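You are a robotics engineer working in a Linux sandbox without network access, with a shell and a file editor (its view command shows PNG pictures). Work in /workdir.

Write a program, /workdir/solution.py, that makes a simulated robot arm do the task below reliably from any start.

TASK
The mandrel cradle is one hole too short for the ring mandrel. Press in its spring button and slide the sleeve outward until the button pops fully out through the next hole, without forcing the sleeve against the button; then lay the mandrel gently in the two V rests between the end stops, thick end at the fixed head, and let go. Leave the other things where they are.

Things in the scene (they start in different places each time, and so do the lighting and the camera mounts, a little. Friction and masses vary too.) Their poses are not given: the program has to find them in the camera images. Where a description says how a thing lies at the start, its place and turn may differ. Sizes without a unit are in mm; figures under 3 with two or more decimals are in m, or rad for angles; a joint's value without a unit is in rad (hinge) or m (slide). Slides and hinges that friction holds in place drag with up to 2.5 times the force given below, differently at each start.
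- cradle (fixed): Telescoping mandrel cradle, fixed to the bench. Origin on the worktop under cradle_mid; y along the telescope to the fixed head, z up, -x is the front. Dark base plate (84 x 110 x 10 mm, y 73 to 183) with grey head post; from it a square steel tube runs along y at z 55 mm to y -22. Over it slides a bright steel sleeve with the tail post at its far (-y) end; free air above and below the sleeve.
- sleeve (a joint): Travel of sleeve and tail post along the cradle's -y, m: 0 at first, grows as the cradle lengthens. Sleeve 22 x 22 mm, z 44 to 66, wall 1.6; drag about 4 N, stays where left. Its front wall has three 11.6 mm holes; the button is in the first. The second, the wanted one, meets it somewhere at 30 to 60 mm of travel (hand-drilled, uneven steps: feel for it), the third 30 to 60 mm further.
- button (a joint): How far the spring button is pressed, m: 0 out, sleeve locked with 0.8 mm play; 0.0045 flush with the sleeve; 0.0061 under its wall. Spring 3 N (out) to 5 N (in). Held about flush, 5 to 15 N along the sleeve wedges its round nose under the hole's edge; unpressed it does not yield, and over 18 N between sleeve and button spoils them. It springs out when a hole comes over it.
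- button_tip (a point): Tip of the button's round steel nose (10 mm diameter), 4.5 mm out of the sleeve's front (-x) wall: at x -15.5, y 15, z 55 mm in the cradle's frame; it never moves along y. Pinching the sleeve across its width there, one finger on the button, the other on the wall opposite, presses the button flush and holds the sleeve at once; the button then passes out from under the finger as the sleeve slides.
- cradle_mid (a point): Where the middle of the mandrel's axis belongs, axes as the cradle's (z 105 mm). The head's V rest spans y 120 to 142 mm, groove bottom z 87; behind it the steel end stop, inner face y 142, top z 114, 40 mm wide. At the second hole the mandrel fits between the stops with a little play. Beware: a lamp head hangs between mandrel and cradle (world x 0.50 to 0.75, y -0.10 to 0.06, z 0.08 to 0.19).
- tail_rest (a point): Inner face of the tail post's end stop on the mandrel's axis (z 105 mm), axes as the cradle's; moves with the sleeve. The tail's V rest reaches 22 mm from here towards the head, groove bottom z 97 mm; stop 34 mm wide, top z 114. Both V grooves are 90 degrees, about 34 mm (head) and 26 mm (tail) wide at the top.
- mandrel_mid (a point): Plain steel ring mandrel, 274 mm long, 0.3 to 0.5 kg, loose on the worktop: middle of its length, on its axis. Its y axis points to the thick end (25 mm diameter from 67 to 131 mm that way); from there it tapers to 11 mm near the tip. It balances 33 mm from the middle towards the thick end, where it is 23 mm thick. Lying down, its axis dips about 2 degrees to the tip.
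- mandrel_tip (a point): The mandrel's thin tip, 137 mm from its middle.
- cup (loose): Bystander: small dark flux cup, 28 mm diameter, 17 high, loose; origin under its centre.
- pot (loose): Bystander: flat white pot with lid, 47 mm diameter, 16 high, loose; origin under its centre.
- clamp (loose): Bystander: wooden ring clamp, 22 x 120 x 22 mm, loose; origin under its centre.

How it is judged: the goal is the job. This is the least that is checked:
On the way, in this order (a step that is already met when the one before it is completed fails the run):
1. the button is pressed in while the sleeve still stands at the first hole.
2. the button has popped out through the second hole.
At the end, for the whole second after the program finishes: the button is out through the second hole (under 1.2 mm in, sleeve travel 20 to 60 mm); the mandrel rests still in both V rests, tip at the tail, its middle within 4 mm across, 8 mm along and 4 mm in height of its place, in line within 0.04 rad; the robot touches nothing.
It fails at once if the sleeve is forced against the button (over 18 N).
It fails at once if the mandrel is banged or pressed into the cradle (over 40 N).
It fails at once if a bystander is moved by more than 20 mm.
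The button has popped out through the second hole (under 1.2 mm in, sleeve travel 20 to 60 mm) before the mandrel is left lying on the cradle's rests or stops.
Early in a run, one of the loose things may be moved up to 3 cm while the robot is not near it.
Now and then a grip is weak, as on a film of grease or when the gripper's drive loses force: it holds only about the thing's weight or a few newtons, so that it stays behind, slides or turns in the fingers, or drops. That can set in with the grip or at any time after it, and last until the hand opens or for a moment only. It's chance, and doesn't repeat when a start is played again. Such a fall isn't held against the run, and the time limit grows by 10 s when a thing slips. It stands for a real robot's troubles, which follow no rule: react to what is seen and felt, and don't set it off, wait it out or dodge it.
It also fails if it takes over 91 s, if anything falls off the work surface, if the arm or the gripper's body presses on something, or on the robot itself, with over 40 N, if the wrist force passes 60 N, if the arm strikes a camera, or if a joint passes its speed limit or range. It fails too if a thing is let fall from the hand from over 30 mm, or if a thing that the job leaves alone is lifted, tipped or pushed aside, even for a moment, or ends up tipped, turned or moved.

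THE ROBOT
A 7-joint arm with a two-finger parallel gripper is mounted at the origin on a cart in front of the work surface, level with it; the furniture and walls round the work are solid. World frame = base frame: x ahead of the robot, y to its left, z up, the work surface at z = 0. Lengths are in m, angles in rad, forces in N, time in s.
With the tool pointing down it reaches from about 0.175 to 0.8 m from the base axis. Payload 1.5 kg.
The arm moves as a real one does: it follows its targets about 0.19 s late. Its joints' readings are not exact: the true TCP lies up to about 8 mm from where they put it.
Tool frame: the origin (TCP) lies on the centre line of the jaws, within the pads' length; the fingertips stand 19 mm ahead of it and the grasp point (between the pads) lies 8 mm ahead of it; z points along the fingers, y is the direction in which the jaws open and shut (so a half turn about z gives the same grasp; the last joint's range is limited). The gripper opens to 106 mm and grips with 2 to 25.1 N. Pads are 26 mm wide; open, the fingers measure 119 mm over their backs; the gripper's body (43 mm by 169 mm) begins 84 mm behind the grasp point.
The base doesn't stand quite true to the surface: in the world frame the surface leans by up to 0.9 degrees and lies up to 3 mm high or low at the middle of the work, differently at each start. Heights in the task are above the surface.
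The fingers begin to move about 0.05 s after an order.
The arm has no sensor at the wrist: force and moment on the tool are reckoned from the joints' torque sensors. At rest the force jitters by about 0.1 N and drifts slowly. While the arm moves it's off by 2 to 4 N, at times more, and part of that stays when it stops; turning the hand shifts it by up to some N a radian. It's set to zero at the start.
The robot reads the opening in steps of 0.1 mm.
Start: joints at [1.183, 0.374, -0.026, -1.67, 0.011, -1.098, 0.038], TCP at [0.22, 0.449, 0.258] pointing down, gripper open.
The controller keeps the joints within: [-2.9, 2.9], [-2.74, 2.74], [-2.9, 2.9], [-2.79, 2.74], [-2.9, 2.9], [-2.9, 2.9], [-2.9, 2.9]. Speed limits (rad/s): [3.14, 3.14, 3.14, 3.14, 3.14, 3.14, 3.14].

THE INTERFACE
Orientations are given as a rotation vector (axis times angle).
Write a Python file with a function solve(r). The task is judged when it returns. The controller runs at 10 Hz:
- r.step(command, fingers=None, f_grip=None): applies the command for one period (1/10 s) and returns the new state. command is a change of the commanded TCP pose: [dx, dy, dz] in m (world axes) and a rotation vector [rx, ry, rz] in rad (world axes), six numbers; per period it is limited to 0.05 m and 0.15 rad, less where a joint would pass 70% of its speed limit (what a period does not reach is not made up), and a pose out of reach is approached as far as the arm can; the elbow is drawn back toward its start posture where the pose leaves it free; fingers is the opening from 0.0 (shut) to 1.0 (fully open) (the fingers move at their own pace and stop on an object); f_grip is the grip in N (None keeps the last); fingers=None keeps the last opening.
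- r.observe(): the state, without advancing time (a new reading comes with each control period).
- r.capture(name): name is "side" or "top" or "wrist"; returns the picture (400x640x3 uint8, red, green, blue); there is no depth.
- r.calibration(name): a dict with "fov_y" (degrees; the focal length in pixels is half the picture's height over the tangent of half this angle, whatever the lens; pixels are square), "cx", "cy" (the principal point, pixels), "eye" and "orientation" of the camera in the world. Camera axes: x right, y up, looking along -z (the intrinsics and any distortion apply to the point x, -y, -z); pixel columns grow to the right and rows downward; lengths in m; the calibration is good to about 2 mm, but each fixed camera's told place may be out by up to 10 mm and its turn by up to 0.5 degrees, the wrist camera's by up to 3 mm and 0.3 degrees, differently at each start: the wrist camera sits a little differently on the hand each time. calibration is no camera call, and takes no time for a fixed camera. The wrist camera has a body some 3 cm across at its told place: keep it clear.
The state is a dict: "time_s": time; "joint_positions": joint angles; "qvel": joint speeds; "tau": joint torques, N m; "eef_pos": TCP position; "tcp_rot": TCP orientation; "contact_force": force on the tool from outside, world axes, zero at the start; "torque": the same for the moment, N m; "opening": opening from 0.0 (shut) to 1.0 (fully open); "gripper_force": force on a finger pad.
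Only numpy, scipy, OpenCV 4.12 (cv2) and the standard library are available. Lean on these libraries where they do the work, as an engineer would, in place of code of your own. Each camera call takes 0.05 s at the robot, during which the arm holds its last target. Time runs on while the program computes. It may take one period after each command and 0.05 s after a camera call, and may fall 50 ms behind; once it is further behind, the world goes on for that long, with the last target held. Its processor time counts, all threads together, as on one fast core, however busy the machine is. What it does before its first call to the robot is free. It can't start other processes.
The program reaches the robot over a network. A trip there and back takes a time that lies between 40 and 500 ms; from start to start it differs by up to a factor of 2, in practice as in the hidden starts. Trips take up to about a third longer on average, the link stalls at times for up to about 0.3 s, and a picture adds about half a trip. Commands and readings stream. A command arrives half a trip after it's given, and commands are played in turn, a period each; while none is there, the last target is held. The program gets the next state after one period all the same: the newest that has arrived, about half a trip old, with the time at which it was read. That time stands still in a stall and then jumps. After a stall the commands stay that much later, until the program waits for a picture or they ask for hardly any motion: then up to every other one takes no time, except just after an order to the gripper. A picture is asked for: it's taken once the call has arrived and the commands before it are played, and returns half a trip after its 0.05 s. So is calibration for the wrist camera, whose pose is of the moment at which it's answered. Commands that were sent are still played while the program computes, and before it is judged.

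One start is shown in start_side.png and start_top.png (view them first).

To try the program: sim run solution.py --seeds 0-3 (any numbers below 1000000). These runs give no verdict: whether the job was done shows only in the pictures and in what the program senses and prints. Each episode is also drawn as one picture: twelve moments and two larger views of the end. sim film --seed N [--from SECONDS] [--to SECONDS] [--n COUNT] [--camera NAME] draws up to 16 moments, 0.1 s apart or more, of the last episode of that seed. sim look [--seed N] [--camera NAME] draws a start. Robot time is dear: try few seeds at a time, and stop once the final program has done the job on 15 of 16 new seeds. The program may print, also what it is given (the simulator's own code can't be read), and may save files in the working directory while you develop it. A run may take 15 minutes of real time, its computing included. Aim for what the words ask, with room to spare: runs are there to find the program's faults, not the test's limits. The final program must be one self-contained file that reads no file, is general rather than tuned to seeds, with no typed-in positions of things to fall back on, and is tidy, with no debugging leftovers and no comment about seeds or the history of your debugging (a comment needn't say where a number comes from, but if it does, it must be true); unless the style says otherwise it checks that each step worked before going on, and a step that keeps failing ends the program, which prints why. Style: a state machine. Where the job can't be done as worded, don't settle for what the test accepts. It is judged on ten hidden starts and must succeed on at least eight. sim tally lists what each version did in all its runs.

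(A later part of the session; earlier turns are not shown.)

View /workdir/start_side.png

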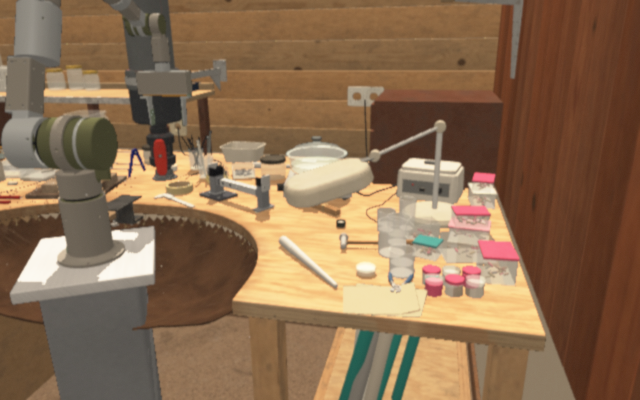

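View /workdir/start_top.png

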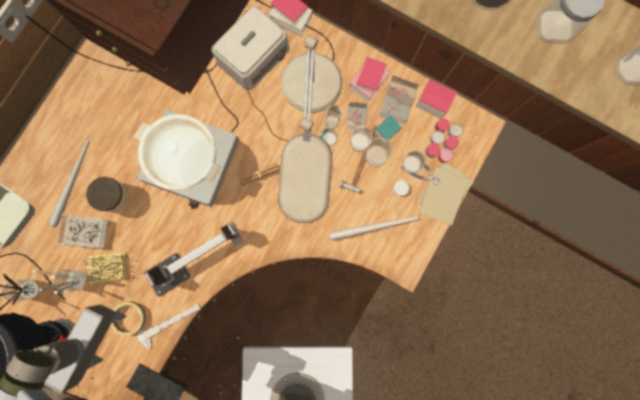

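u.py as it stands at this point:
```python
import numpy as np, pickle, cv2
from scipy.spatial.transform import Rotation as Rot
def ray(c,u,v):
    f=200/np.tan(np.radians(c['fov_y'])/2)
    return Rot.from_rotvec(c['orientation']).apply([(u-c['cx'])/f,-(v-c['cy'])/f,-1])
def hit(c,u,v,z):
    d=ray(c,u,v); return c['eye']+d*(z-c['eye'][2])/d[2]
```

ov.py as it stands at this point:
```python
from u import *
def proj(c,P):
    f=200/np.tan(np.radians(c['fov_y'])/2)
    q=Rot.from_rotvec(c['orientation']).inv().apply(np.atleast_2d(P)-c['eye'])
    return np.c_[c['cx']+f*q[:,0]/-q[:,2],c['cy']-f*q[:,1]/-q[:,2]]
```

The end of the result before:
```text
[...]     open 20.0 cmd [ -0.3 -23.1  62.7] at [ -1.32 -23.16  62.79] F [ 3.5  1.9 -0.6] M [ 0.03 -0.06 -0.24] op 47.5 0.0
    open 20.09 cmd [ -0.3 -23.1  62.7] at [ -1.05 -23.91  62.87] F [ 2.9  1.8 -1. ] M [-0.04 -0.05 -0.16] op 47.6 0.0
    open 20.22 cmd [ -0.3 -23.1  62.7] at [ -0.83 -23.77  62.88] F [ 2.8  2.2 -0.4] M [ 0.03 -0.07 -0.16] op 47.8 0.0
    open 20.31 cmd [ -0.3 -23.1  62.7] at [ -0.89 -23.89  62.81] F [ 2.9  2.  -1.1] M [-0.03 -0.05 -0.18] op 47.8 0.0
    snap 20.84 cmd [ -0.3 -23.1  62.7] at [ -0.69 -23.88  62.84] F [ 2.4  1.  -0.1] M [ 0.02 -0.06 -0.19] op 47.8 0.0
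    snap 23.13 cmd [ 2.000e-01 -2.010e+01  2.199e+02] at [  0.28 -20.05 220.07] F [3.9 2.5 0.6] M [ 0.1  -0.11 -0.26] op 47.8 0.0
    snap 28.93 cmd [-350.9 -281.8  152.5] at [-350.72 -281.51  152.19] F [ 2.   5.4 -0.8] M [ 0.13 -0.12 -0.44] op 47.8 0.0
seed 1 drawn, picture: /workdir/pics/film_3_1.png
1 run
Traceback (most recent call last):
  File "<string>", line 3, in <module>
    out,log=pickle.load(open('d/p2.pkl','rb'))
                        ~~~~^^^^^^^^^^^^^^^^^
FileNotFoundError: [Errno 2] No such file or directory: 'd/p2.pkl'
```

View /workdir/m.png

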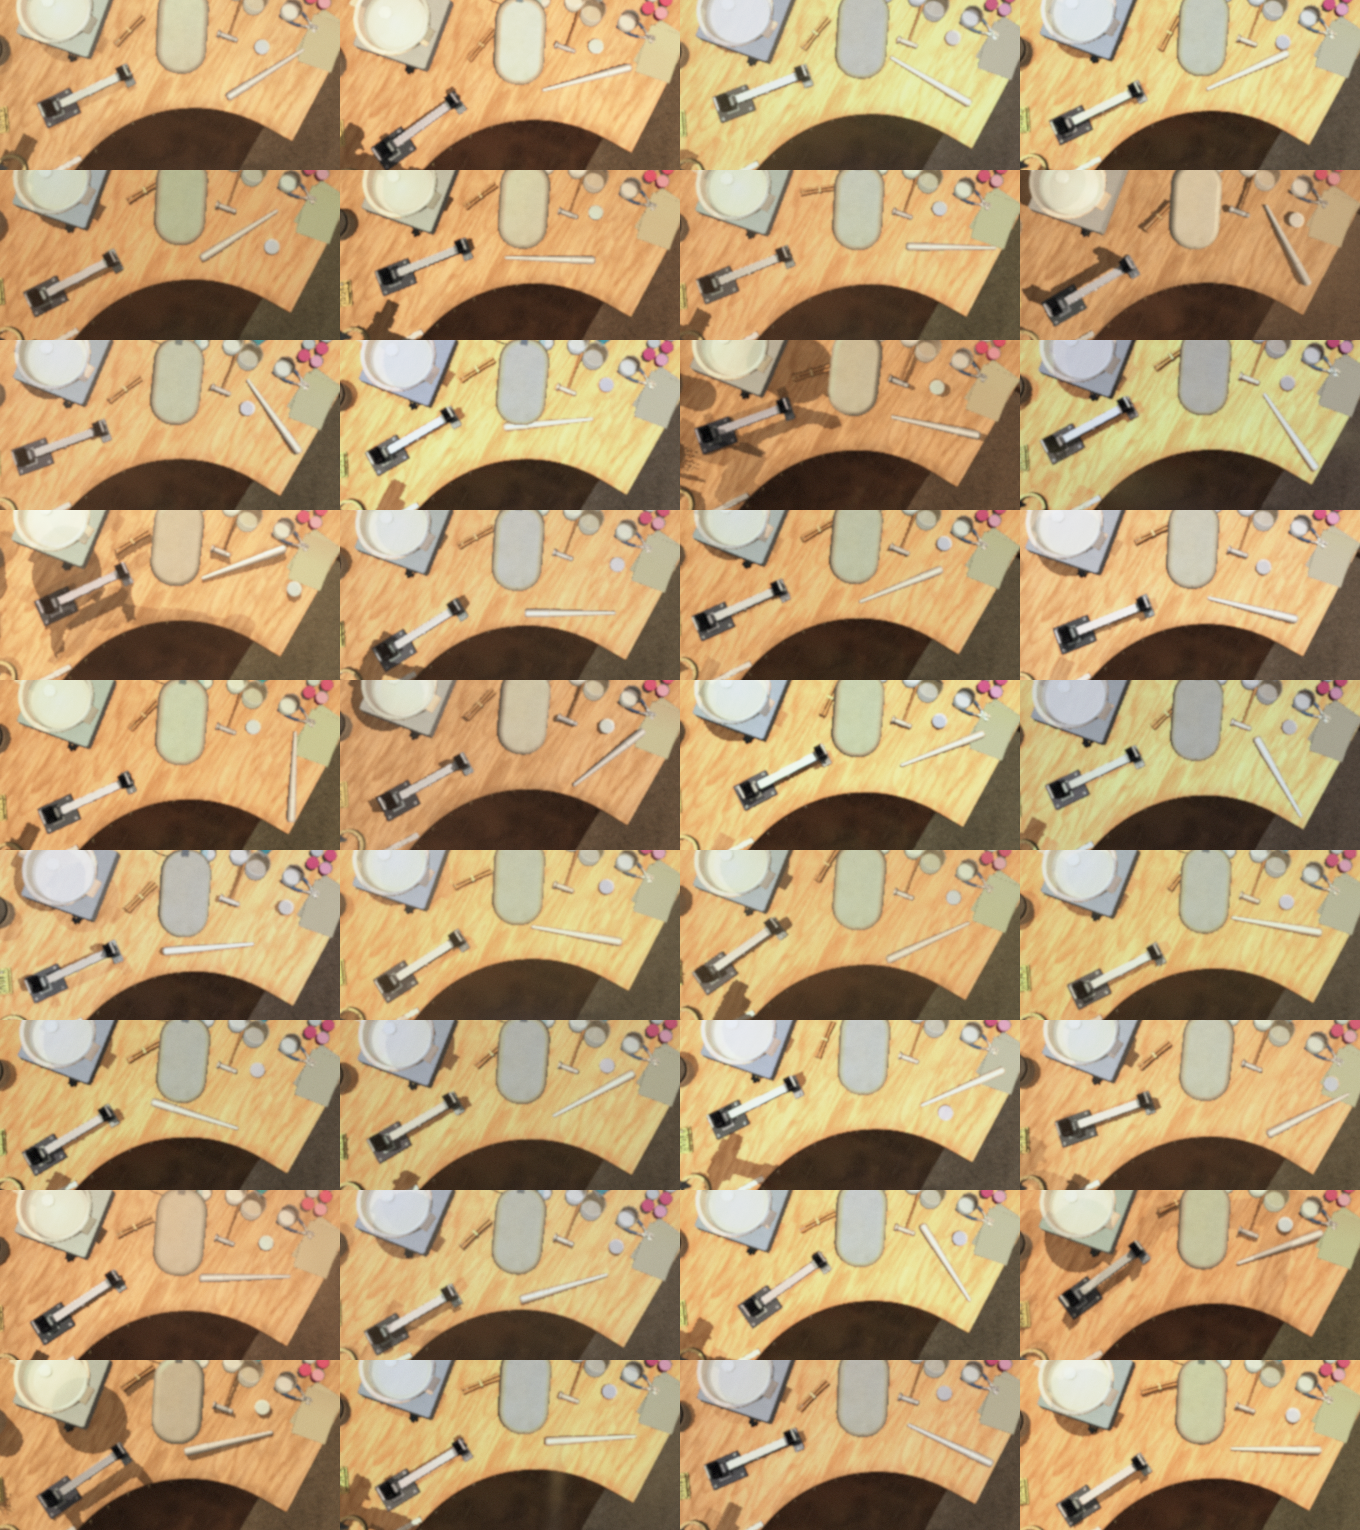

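```bash
cd /workdir; sim film --seed 1 --from 5 --to 23 --n 12 --camera wrist
```

View /workdir/pics/film_3_1.png

```text
picture: /workdir/pics/part_0_1.png
```

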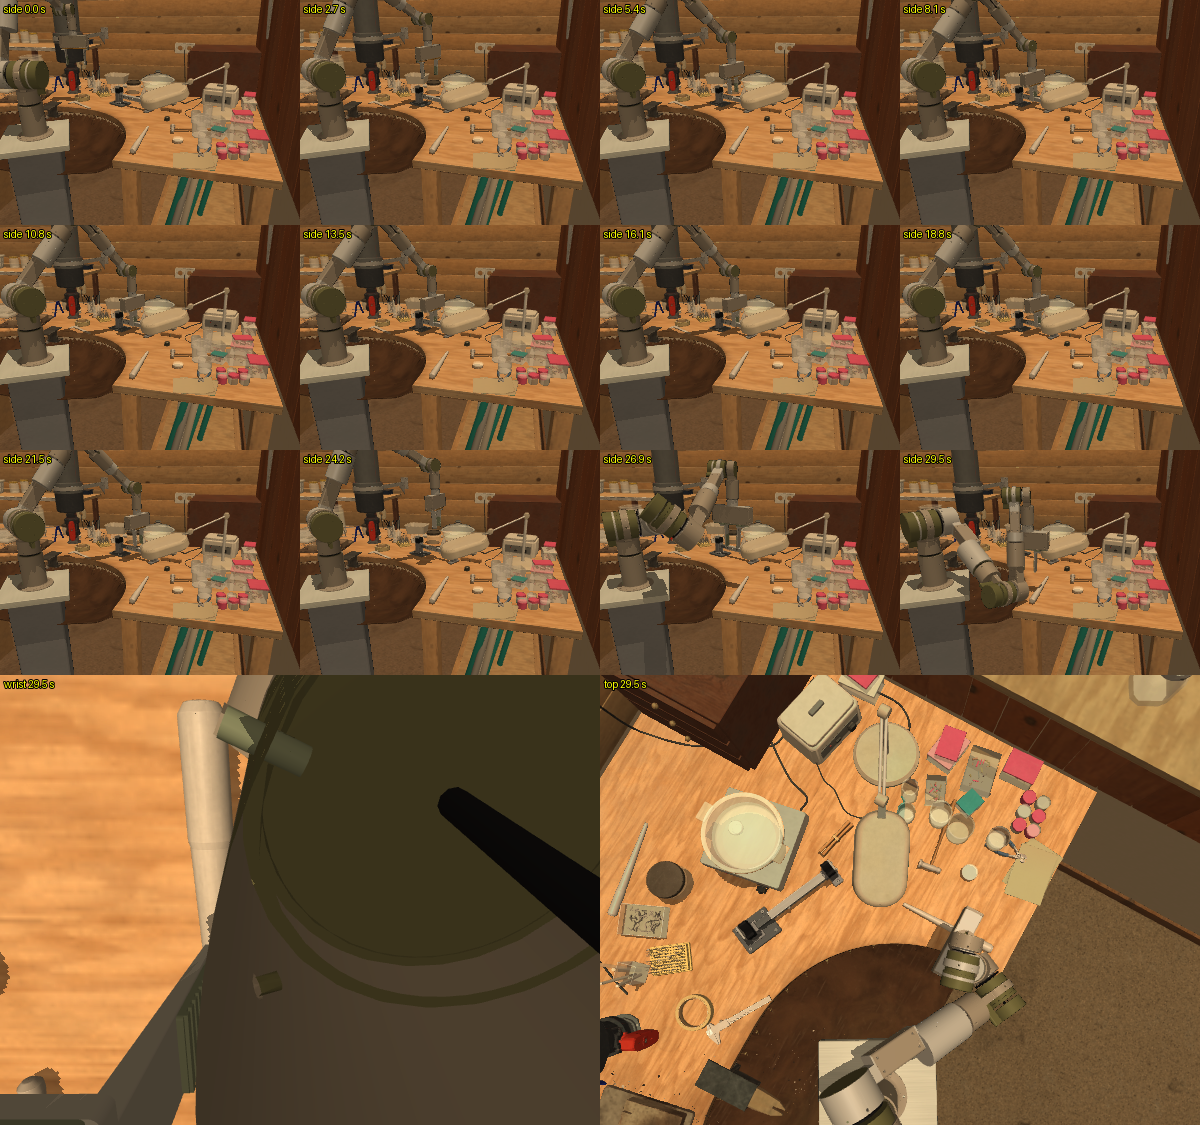

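View /workdir/pics/part_0_1.png

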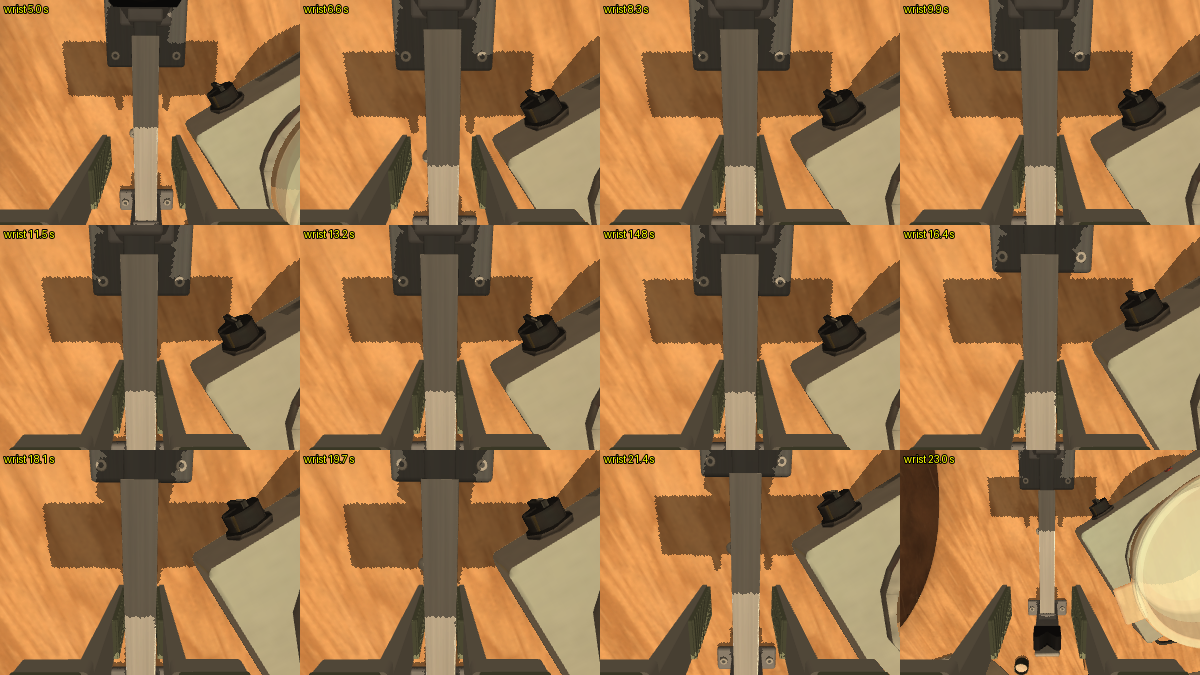

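```bash
cd /workdir; python3 -c "
import cv2,numpy as np
rows=[]
for i in (4,7,14,24,27,29,34,39,43,48):
    im=cv2.imread(f'pics/look_{i}.png')[100:320,110:490].astype('f4')
    L=np.log(im+8); ch=L[...,0]-(L[...,1]+L[...,2])/2
    g=lambda a:cv2.cvtColor(np.clip(a,0,255).astype('u1'),cv2.COLOR_GRAY2BGR)
    rows.append(np.hstack([im.astype('u1'),g(ch*300+220),g(im[...,0]),g(im[...,2])]))
cv2.imwrite('m.png',np.vstack(rows))"
```

View /workdir/m.png

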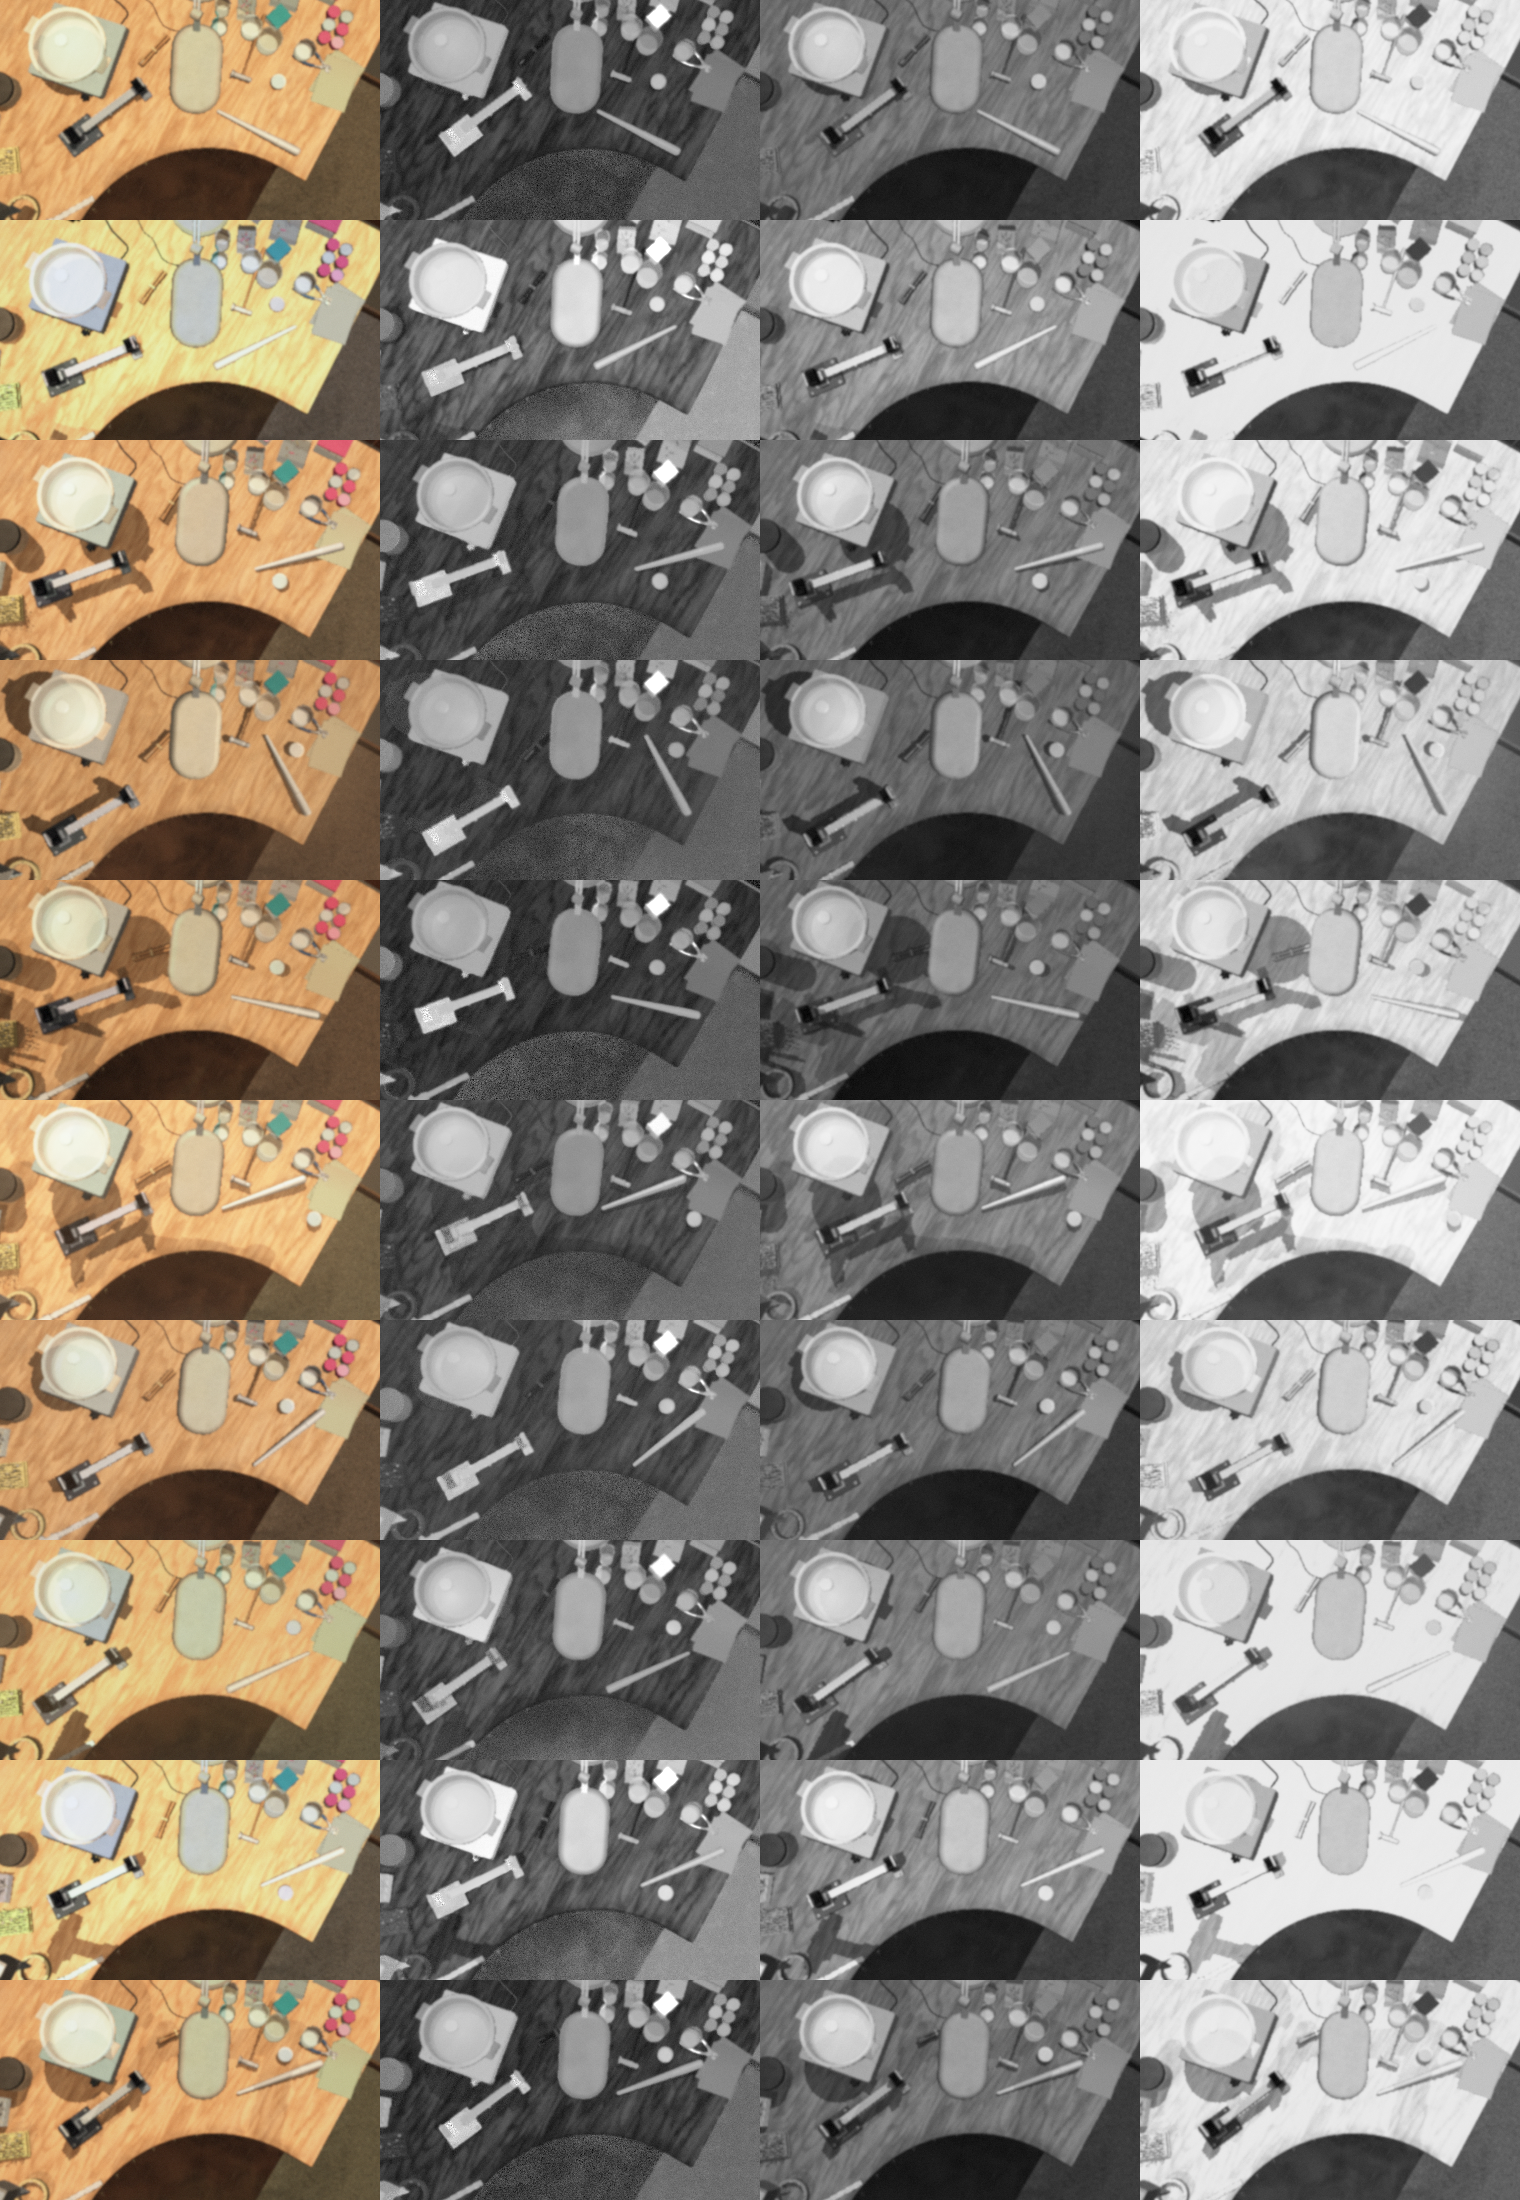

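```bash
cd /workdir; python3 -c "
from u import *
out,log=pickle.load(open('d/p1.pkl','rb'))
def ch(im):
    L=np.log(im.astype('f4')+4); c=L[...,2]-(L[...,1]+L[...,0])/2
    return cv2.cvtColor(np.clip(c*220+240,0,255).astype('u1'),cv2.COLOR_GRAY2BGR)
g=lambda im:(255*(im[:,:,::-1]/255.)**.7).astype('uint8')
z=lambda a,f:cv2.resize(a,None,fx=f,fy=f,interpolation=cv2.INTER_CUBIC)
a=z(np.hstack([g(out[10][0])[230:400,0:200],g(out[10][0])[230:400,420:640]]),4)
b=z(g(out[9][0])[145:205,120:540],4)
b2=z(ch(out[9][0])[145:205,120:540],4)
c=np.hstack([ch(out[1][0]),ch(out[10][0]),ch(out[0][0])[:,:400]])
cv2.imwrite('m.png',np.vstack([a,b,b2,c]))
"
```

View /workdir/m.png

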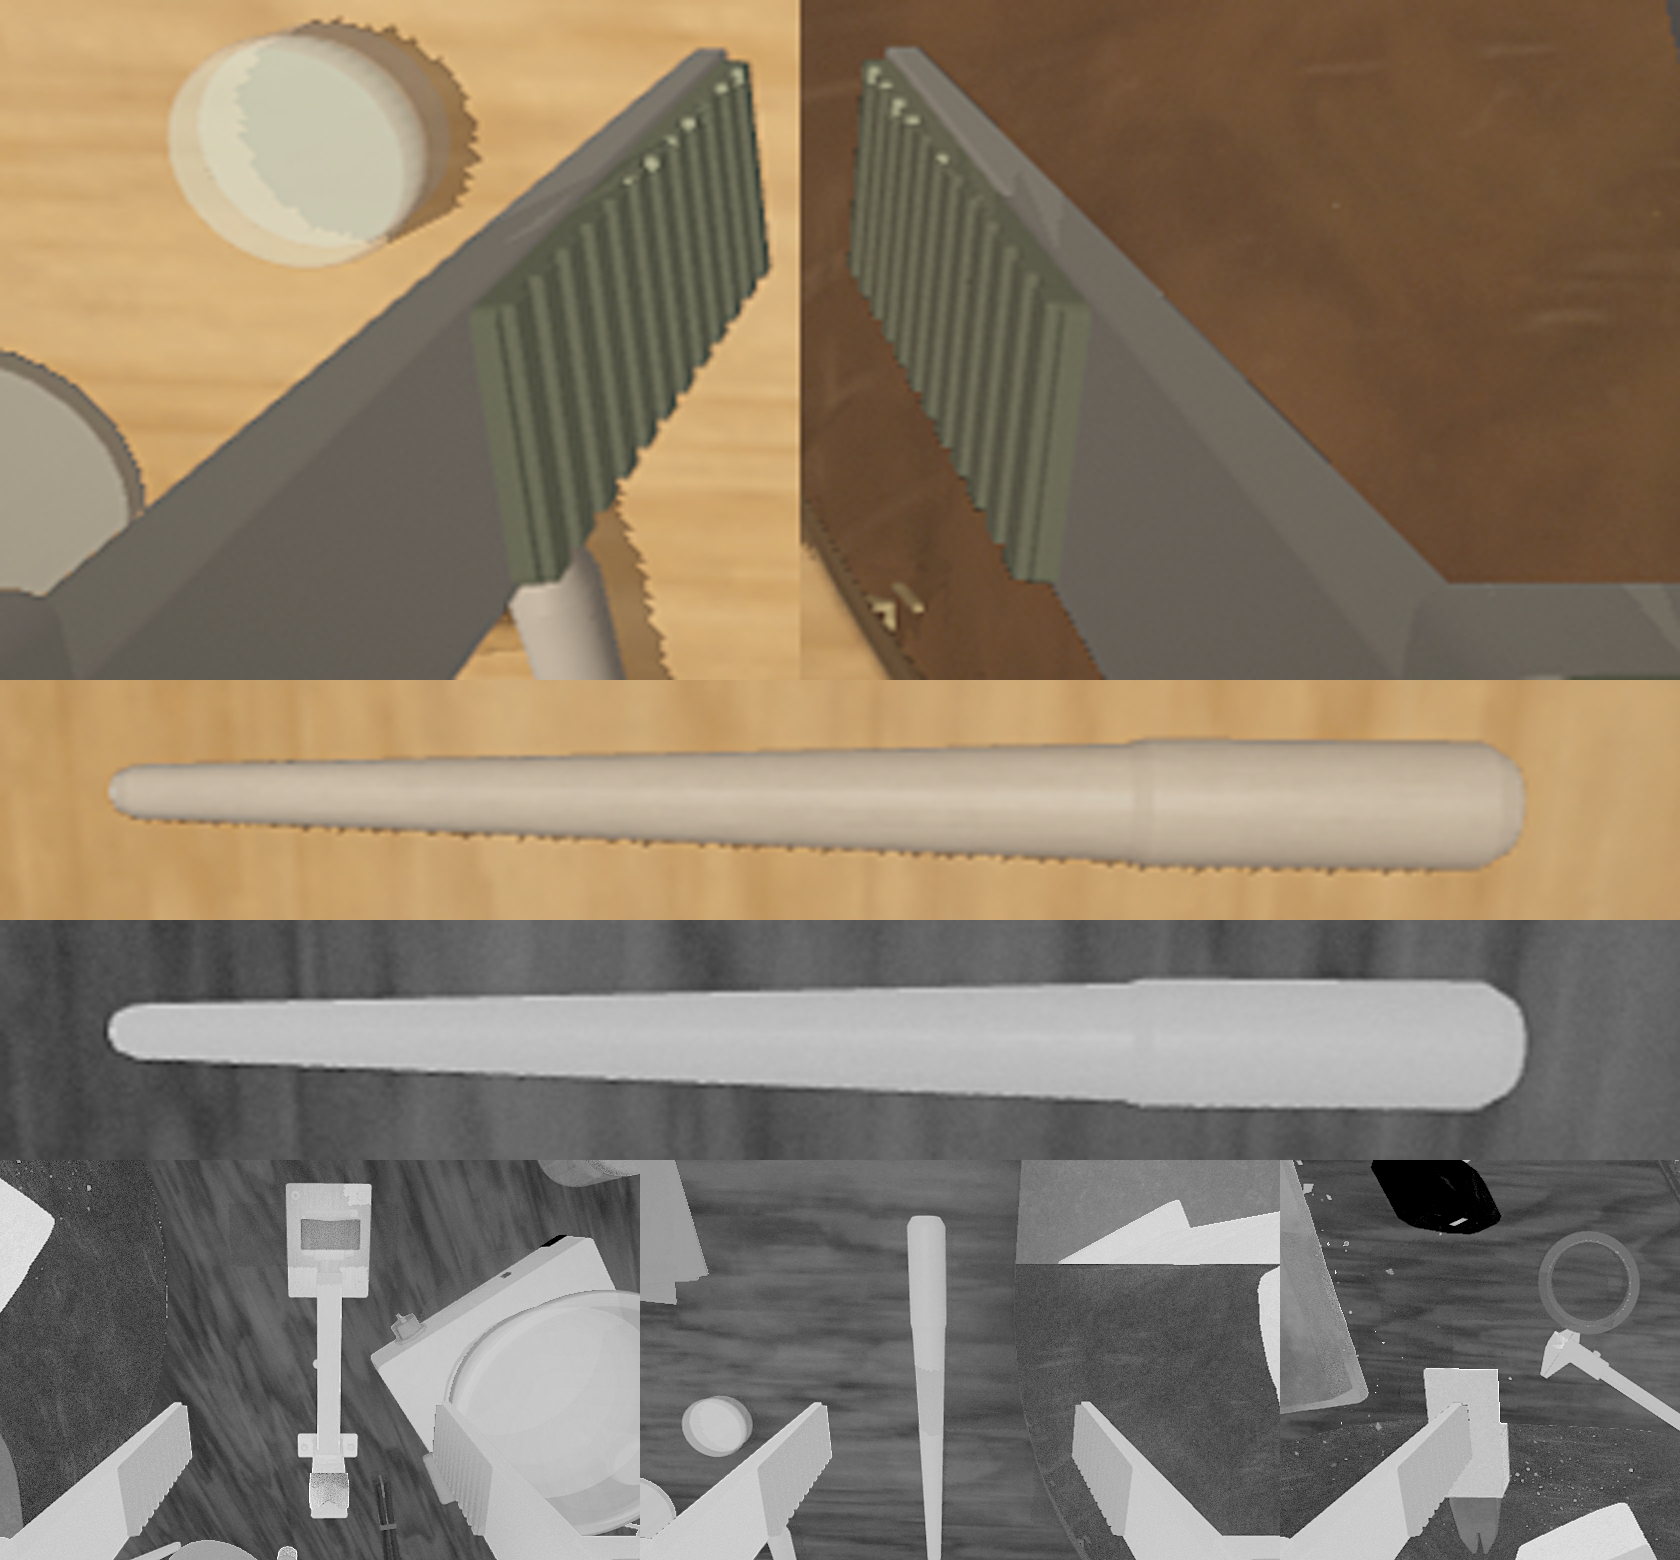

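```bash
cd /workdir; cat > fg.py <<'E'
from ov import *
from scipy.optimize import least_squares
out,log=pickle.load(open('d/p1.pkl','rb'))
im,c,s=out[10]; R=Rot.from_rotvec(s['tcp_rot'])
Lp=np.array([(748,64),(770,268),(472,310),(513,585),(558,578),(512,303)])/4-.5+[0,230]
Rp=(np.array([(865,63),(849,266),(1089,307),(1055,585),(1014,578),(1050,300)])-[800,0])/4-.5+[420,230]
def res(x,free):
    z0,t=x[3:5]; w=x[5] if free else 13; r=[]
    for sg,o in((-1,Lp),(1,Rp)):
        P=np.array([(w,sg*53,19),(-w,sg*53,19),(w,sg*(53+t),z0),(-w,sg*(53+t),z0),(-w,sg*53,z0),(w,sg*53,z0)])-x[:3]
        r+=list((proj(c,R.apply(P/1e3)+s['eef_pos'])-o).ravel())
    return r
for f in (0,1):
    q=least_squares(res,[0,0,0,-20,3,13],args=(f,)); print(q.x.round(2),np.round(q.fun,1))
im,c,s=out[9]
L=np.log(im.astype('f4')+4); ch=L[...,2]-(L[...,1]+L[...,0])/2
m=np.clip((ch+.62)/.3+.5-.5,0,1)
from scipy.ndimage import map_coordinates
def cross(p):
    h=(np.median(p[:3])+np.median(p[-3:]))/2; i=np.nonzero((p[:-1]-h)*(p[1:]-h)<=0)[0][0]; return i+(h-p[i])/(p[i+1]-p[i])
u0=140+cross(ch[173,140:155]);u1=494+cross(ch[175,494:508]);print(u0,u1,np.linalg.norm(hit(c,u0,173,.003)-hit(c,u1,175,.009)))
for u in list(range(148,160,2))+list(range(160,400,30))+list(range(400,412,2))+[430,460,485,490,493,496,498,500]:
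    p=ch[150:200,u];mid=24;th=(p[mid]+np.median(p[:5]))/2
    i=np.nonzero(p>th)[0];a=i[0]-(p[i[0]]-th)/(p[i[0]]-p[i[0]-1]);b=i[-1]+(p[i[-1]]-th)/(p[i[-1]]-p[i[-1]+1])
    print(round((u-u0)/(u1-u0)*274-137,1),round((b-a)/(u1-u0)*274*.965,1),end=' | ')
E
python3 fg.py
```

```text
[  2.55   1.79   1.67 -30.32   3.45  13.  ] [ 0.4 -2.2  0.5  1.6 -0.6 -3.3  0.9  1.   0.5  2.7  0.9 -1.5 -0.2 -1.7
 -0.6  2.3  0.5 -2.2 -0.3  1.3 -0.9  3.  -1.2 -0.5]
[  2.16   1.76   2.28 -30.19   3.19  12.2 ] [ 0.1 -0.7 -0.1 -0.1 -0.3 -1.2  0.6 -1.1 -0.6  0.6  0.4  0.5  0.2 -0.3
  0.1  0.6  0.3 -0.2 -0.  -0.8  0.1  0.9 -0.6  1.6]
146.64709651470184 500.7658237218857 0.28324458078076903
-136.0 5.7 | -134.4 7.8 | -132.9 9.1 | -131.3 10.1 | -129.8 10.4 | -128.2 10.4 | -126.7 10.6 | -103.5 11.7 | -80.2 13.1 | -57.0 14.7 | -33.8 15.8 | -10.6 17.2 | 12.6 19.0 | 35.8 20.1 | 59.0 21.5 | 60.6 22.3 | 62.1 23.1 | 63.7 23.5 | 65.2 23.4 | 66.8 23.4 | 82.2 23.8 | 105.5 23.9 | 124.8 23.7 | 128.7 23.1 | 131.0 20.8 | 133.3 18.4 | 134.9 16.0 | 136.4 10.2 |
```

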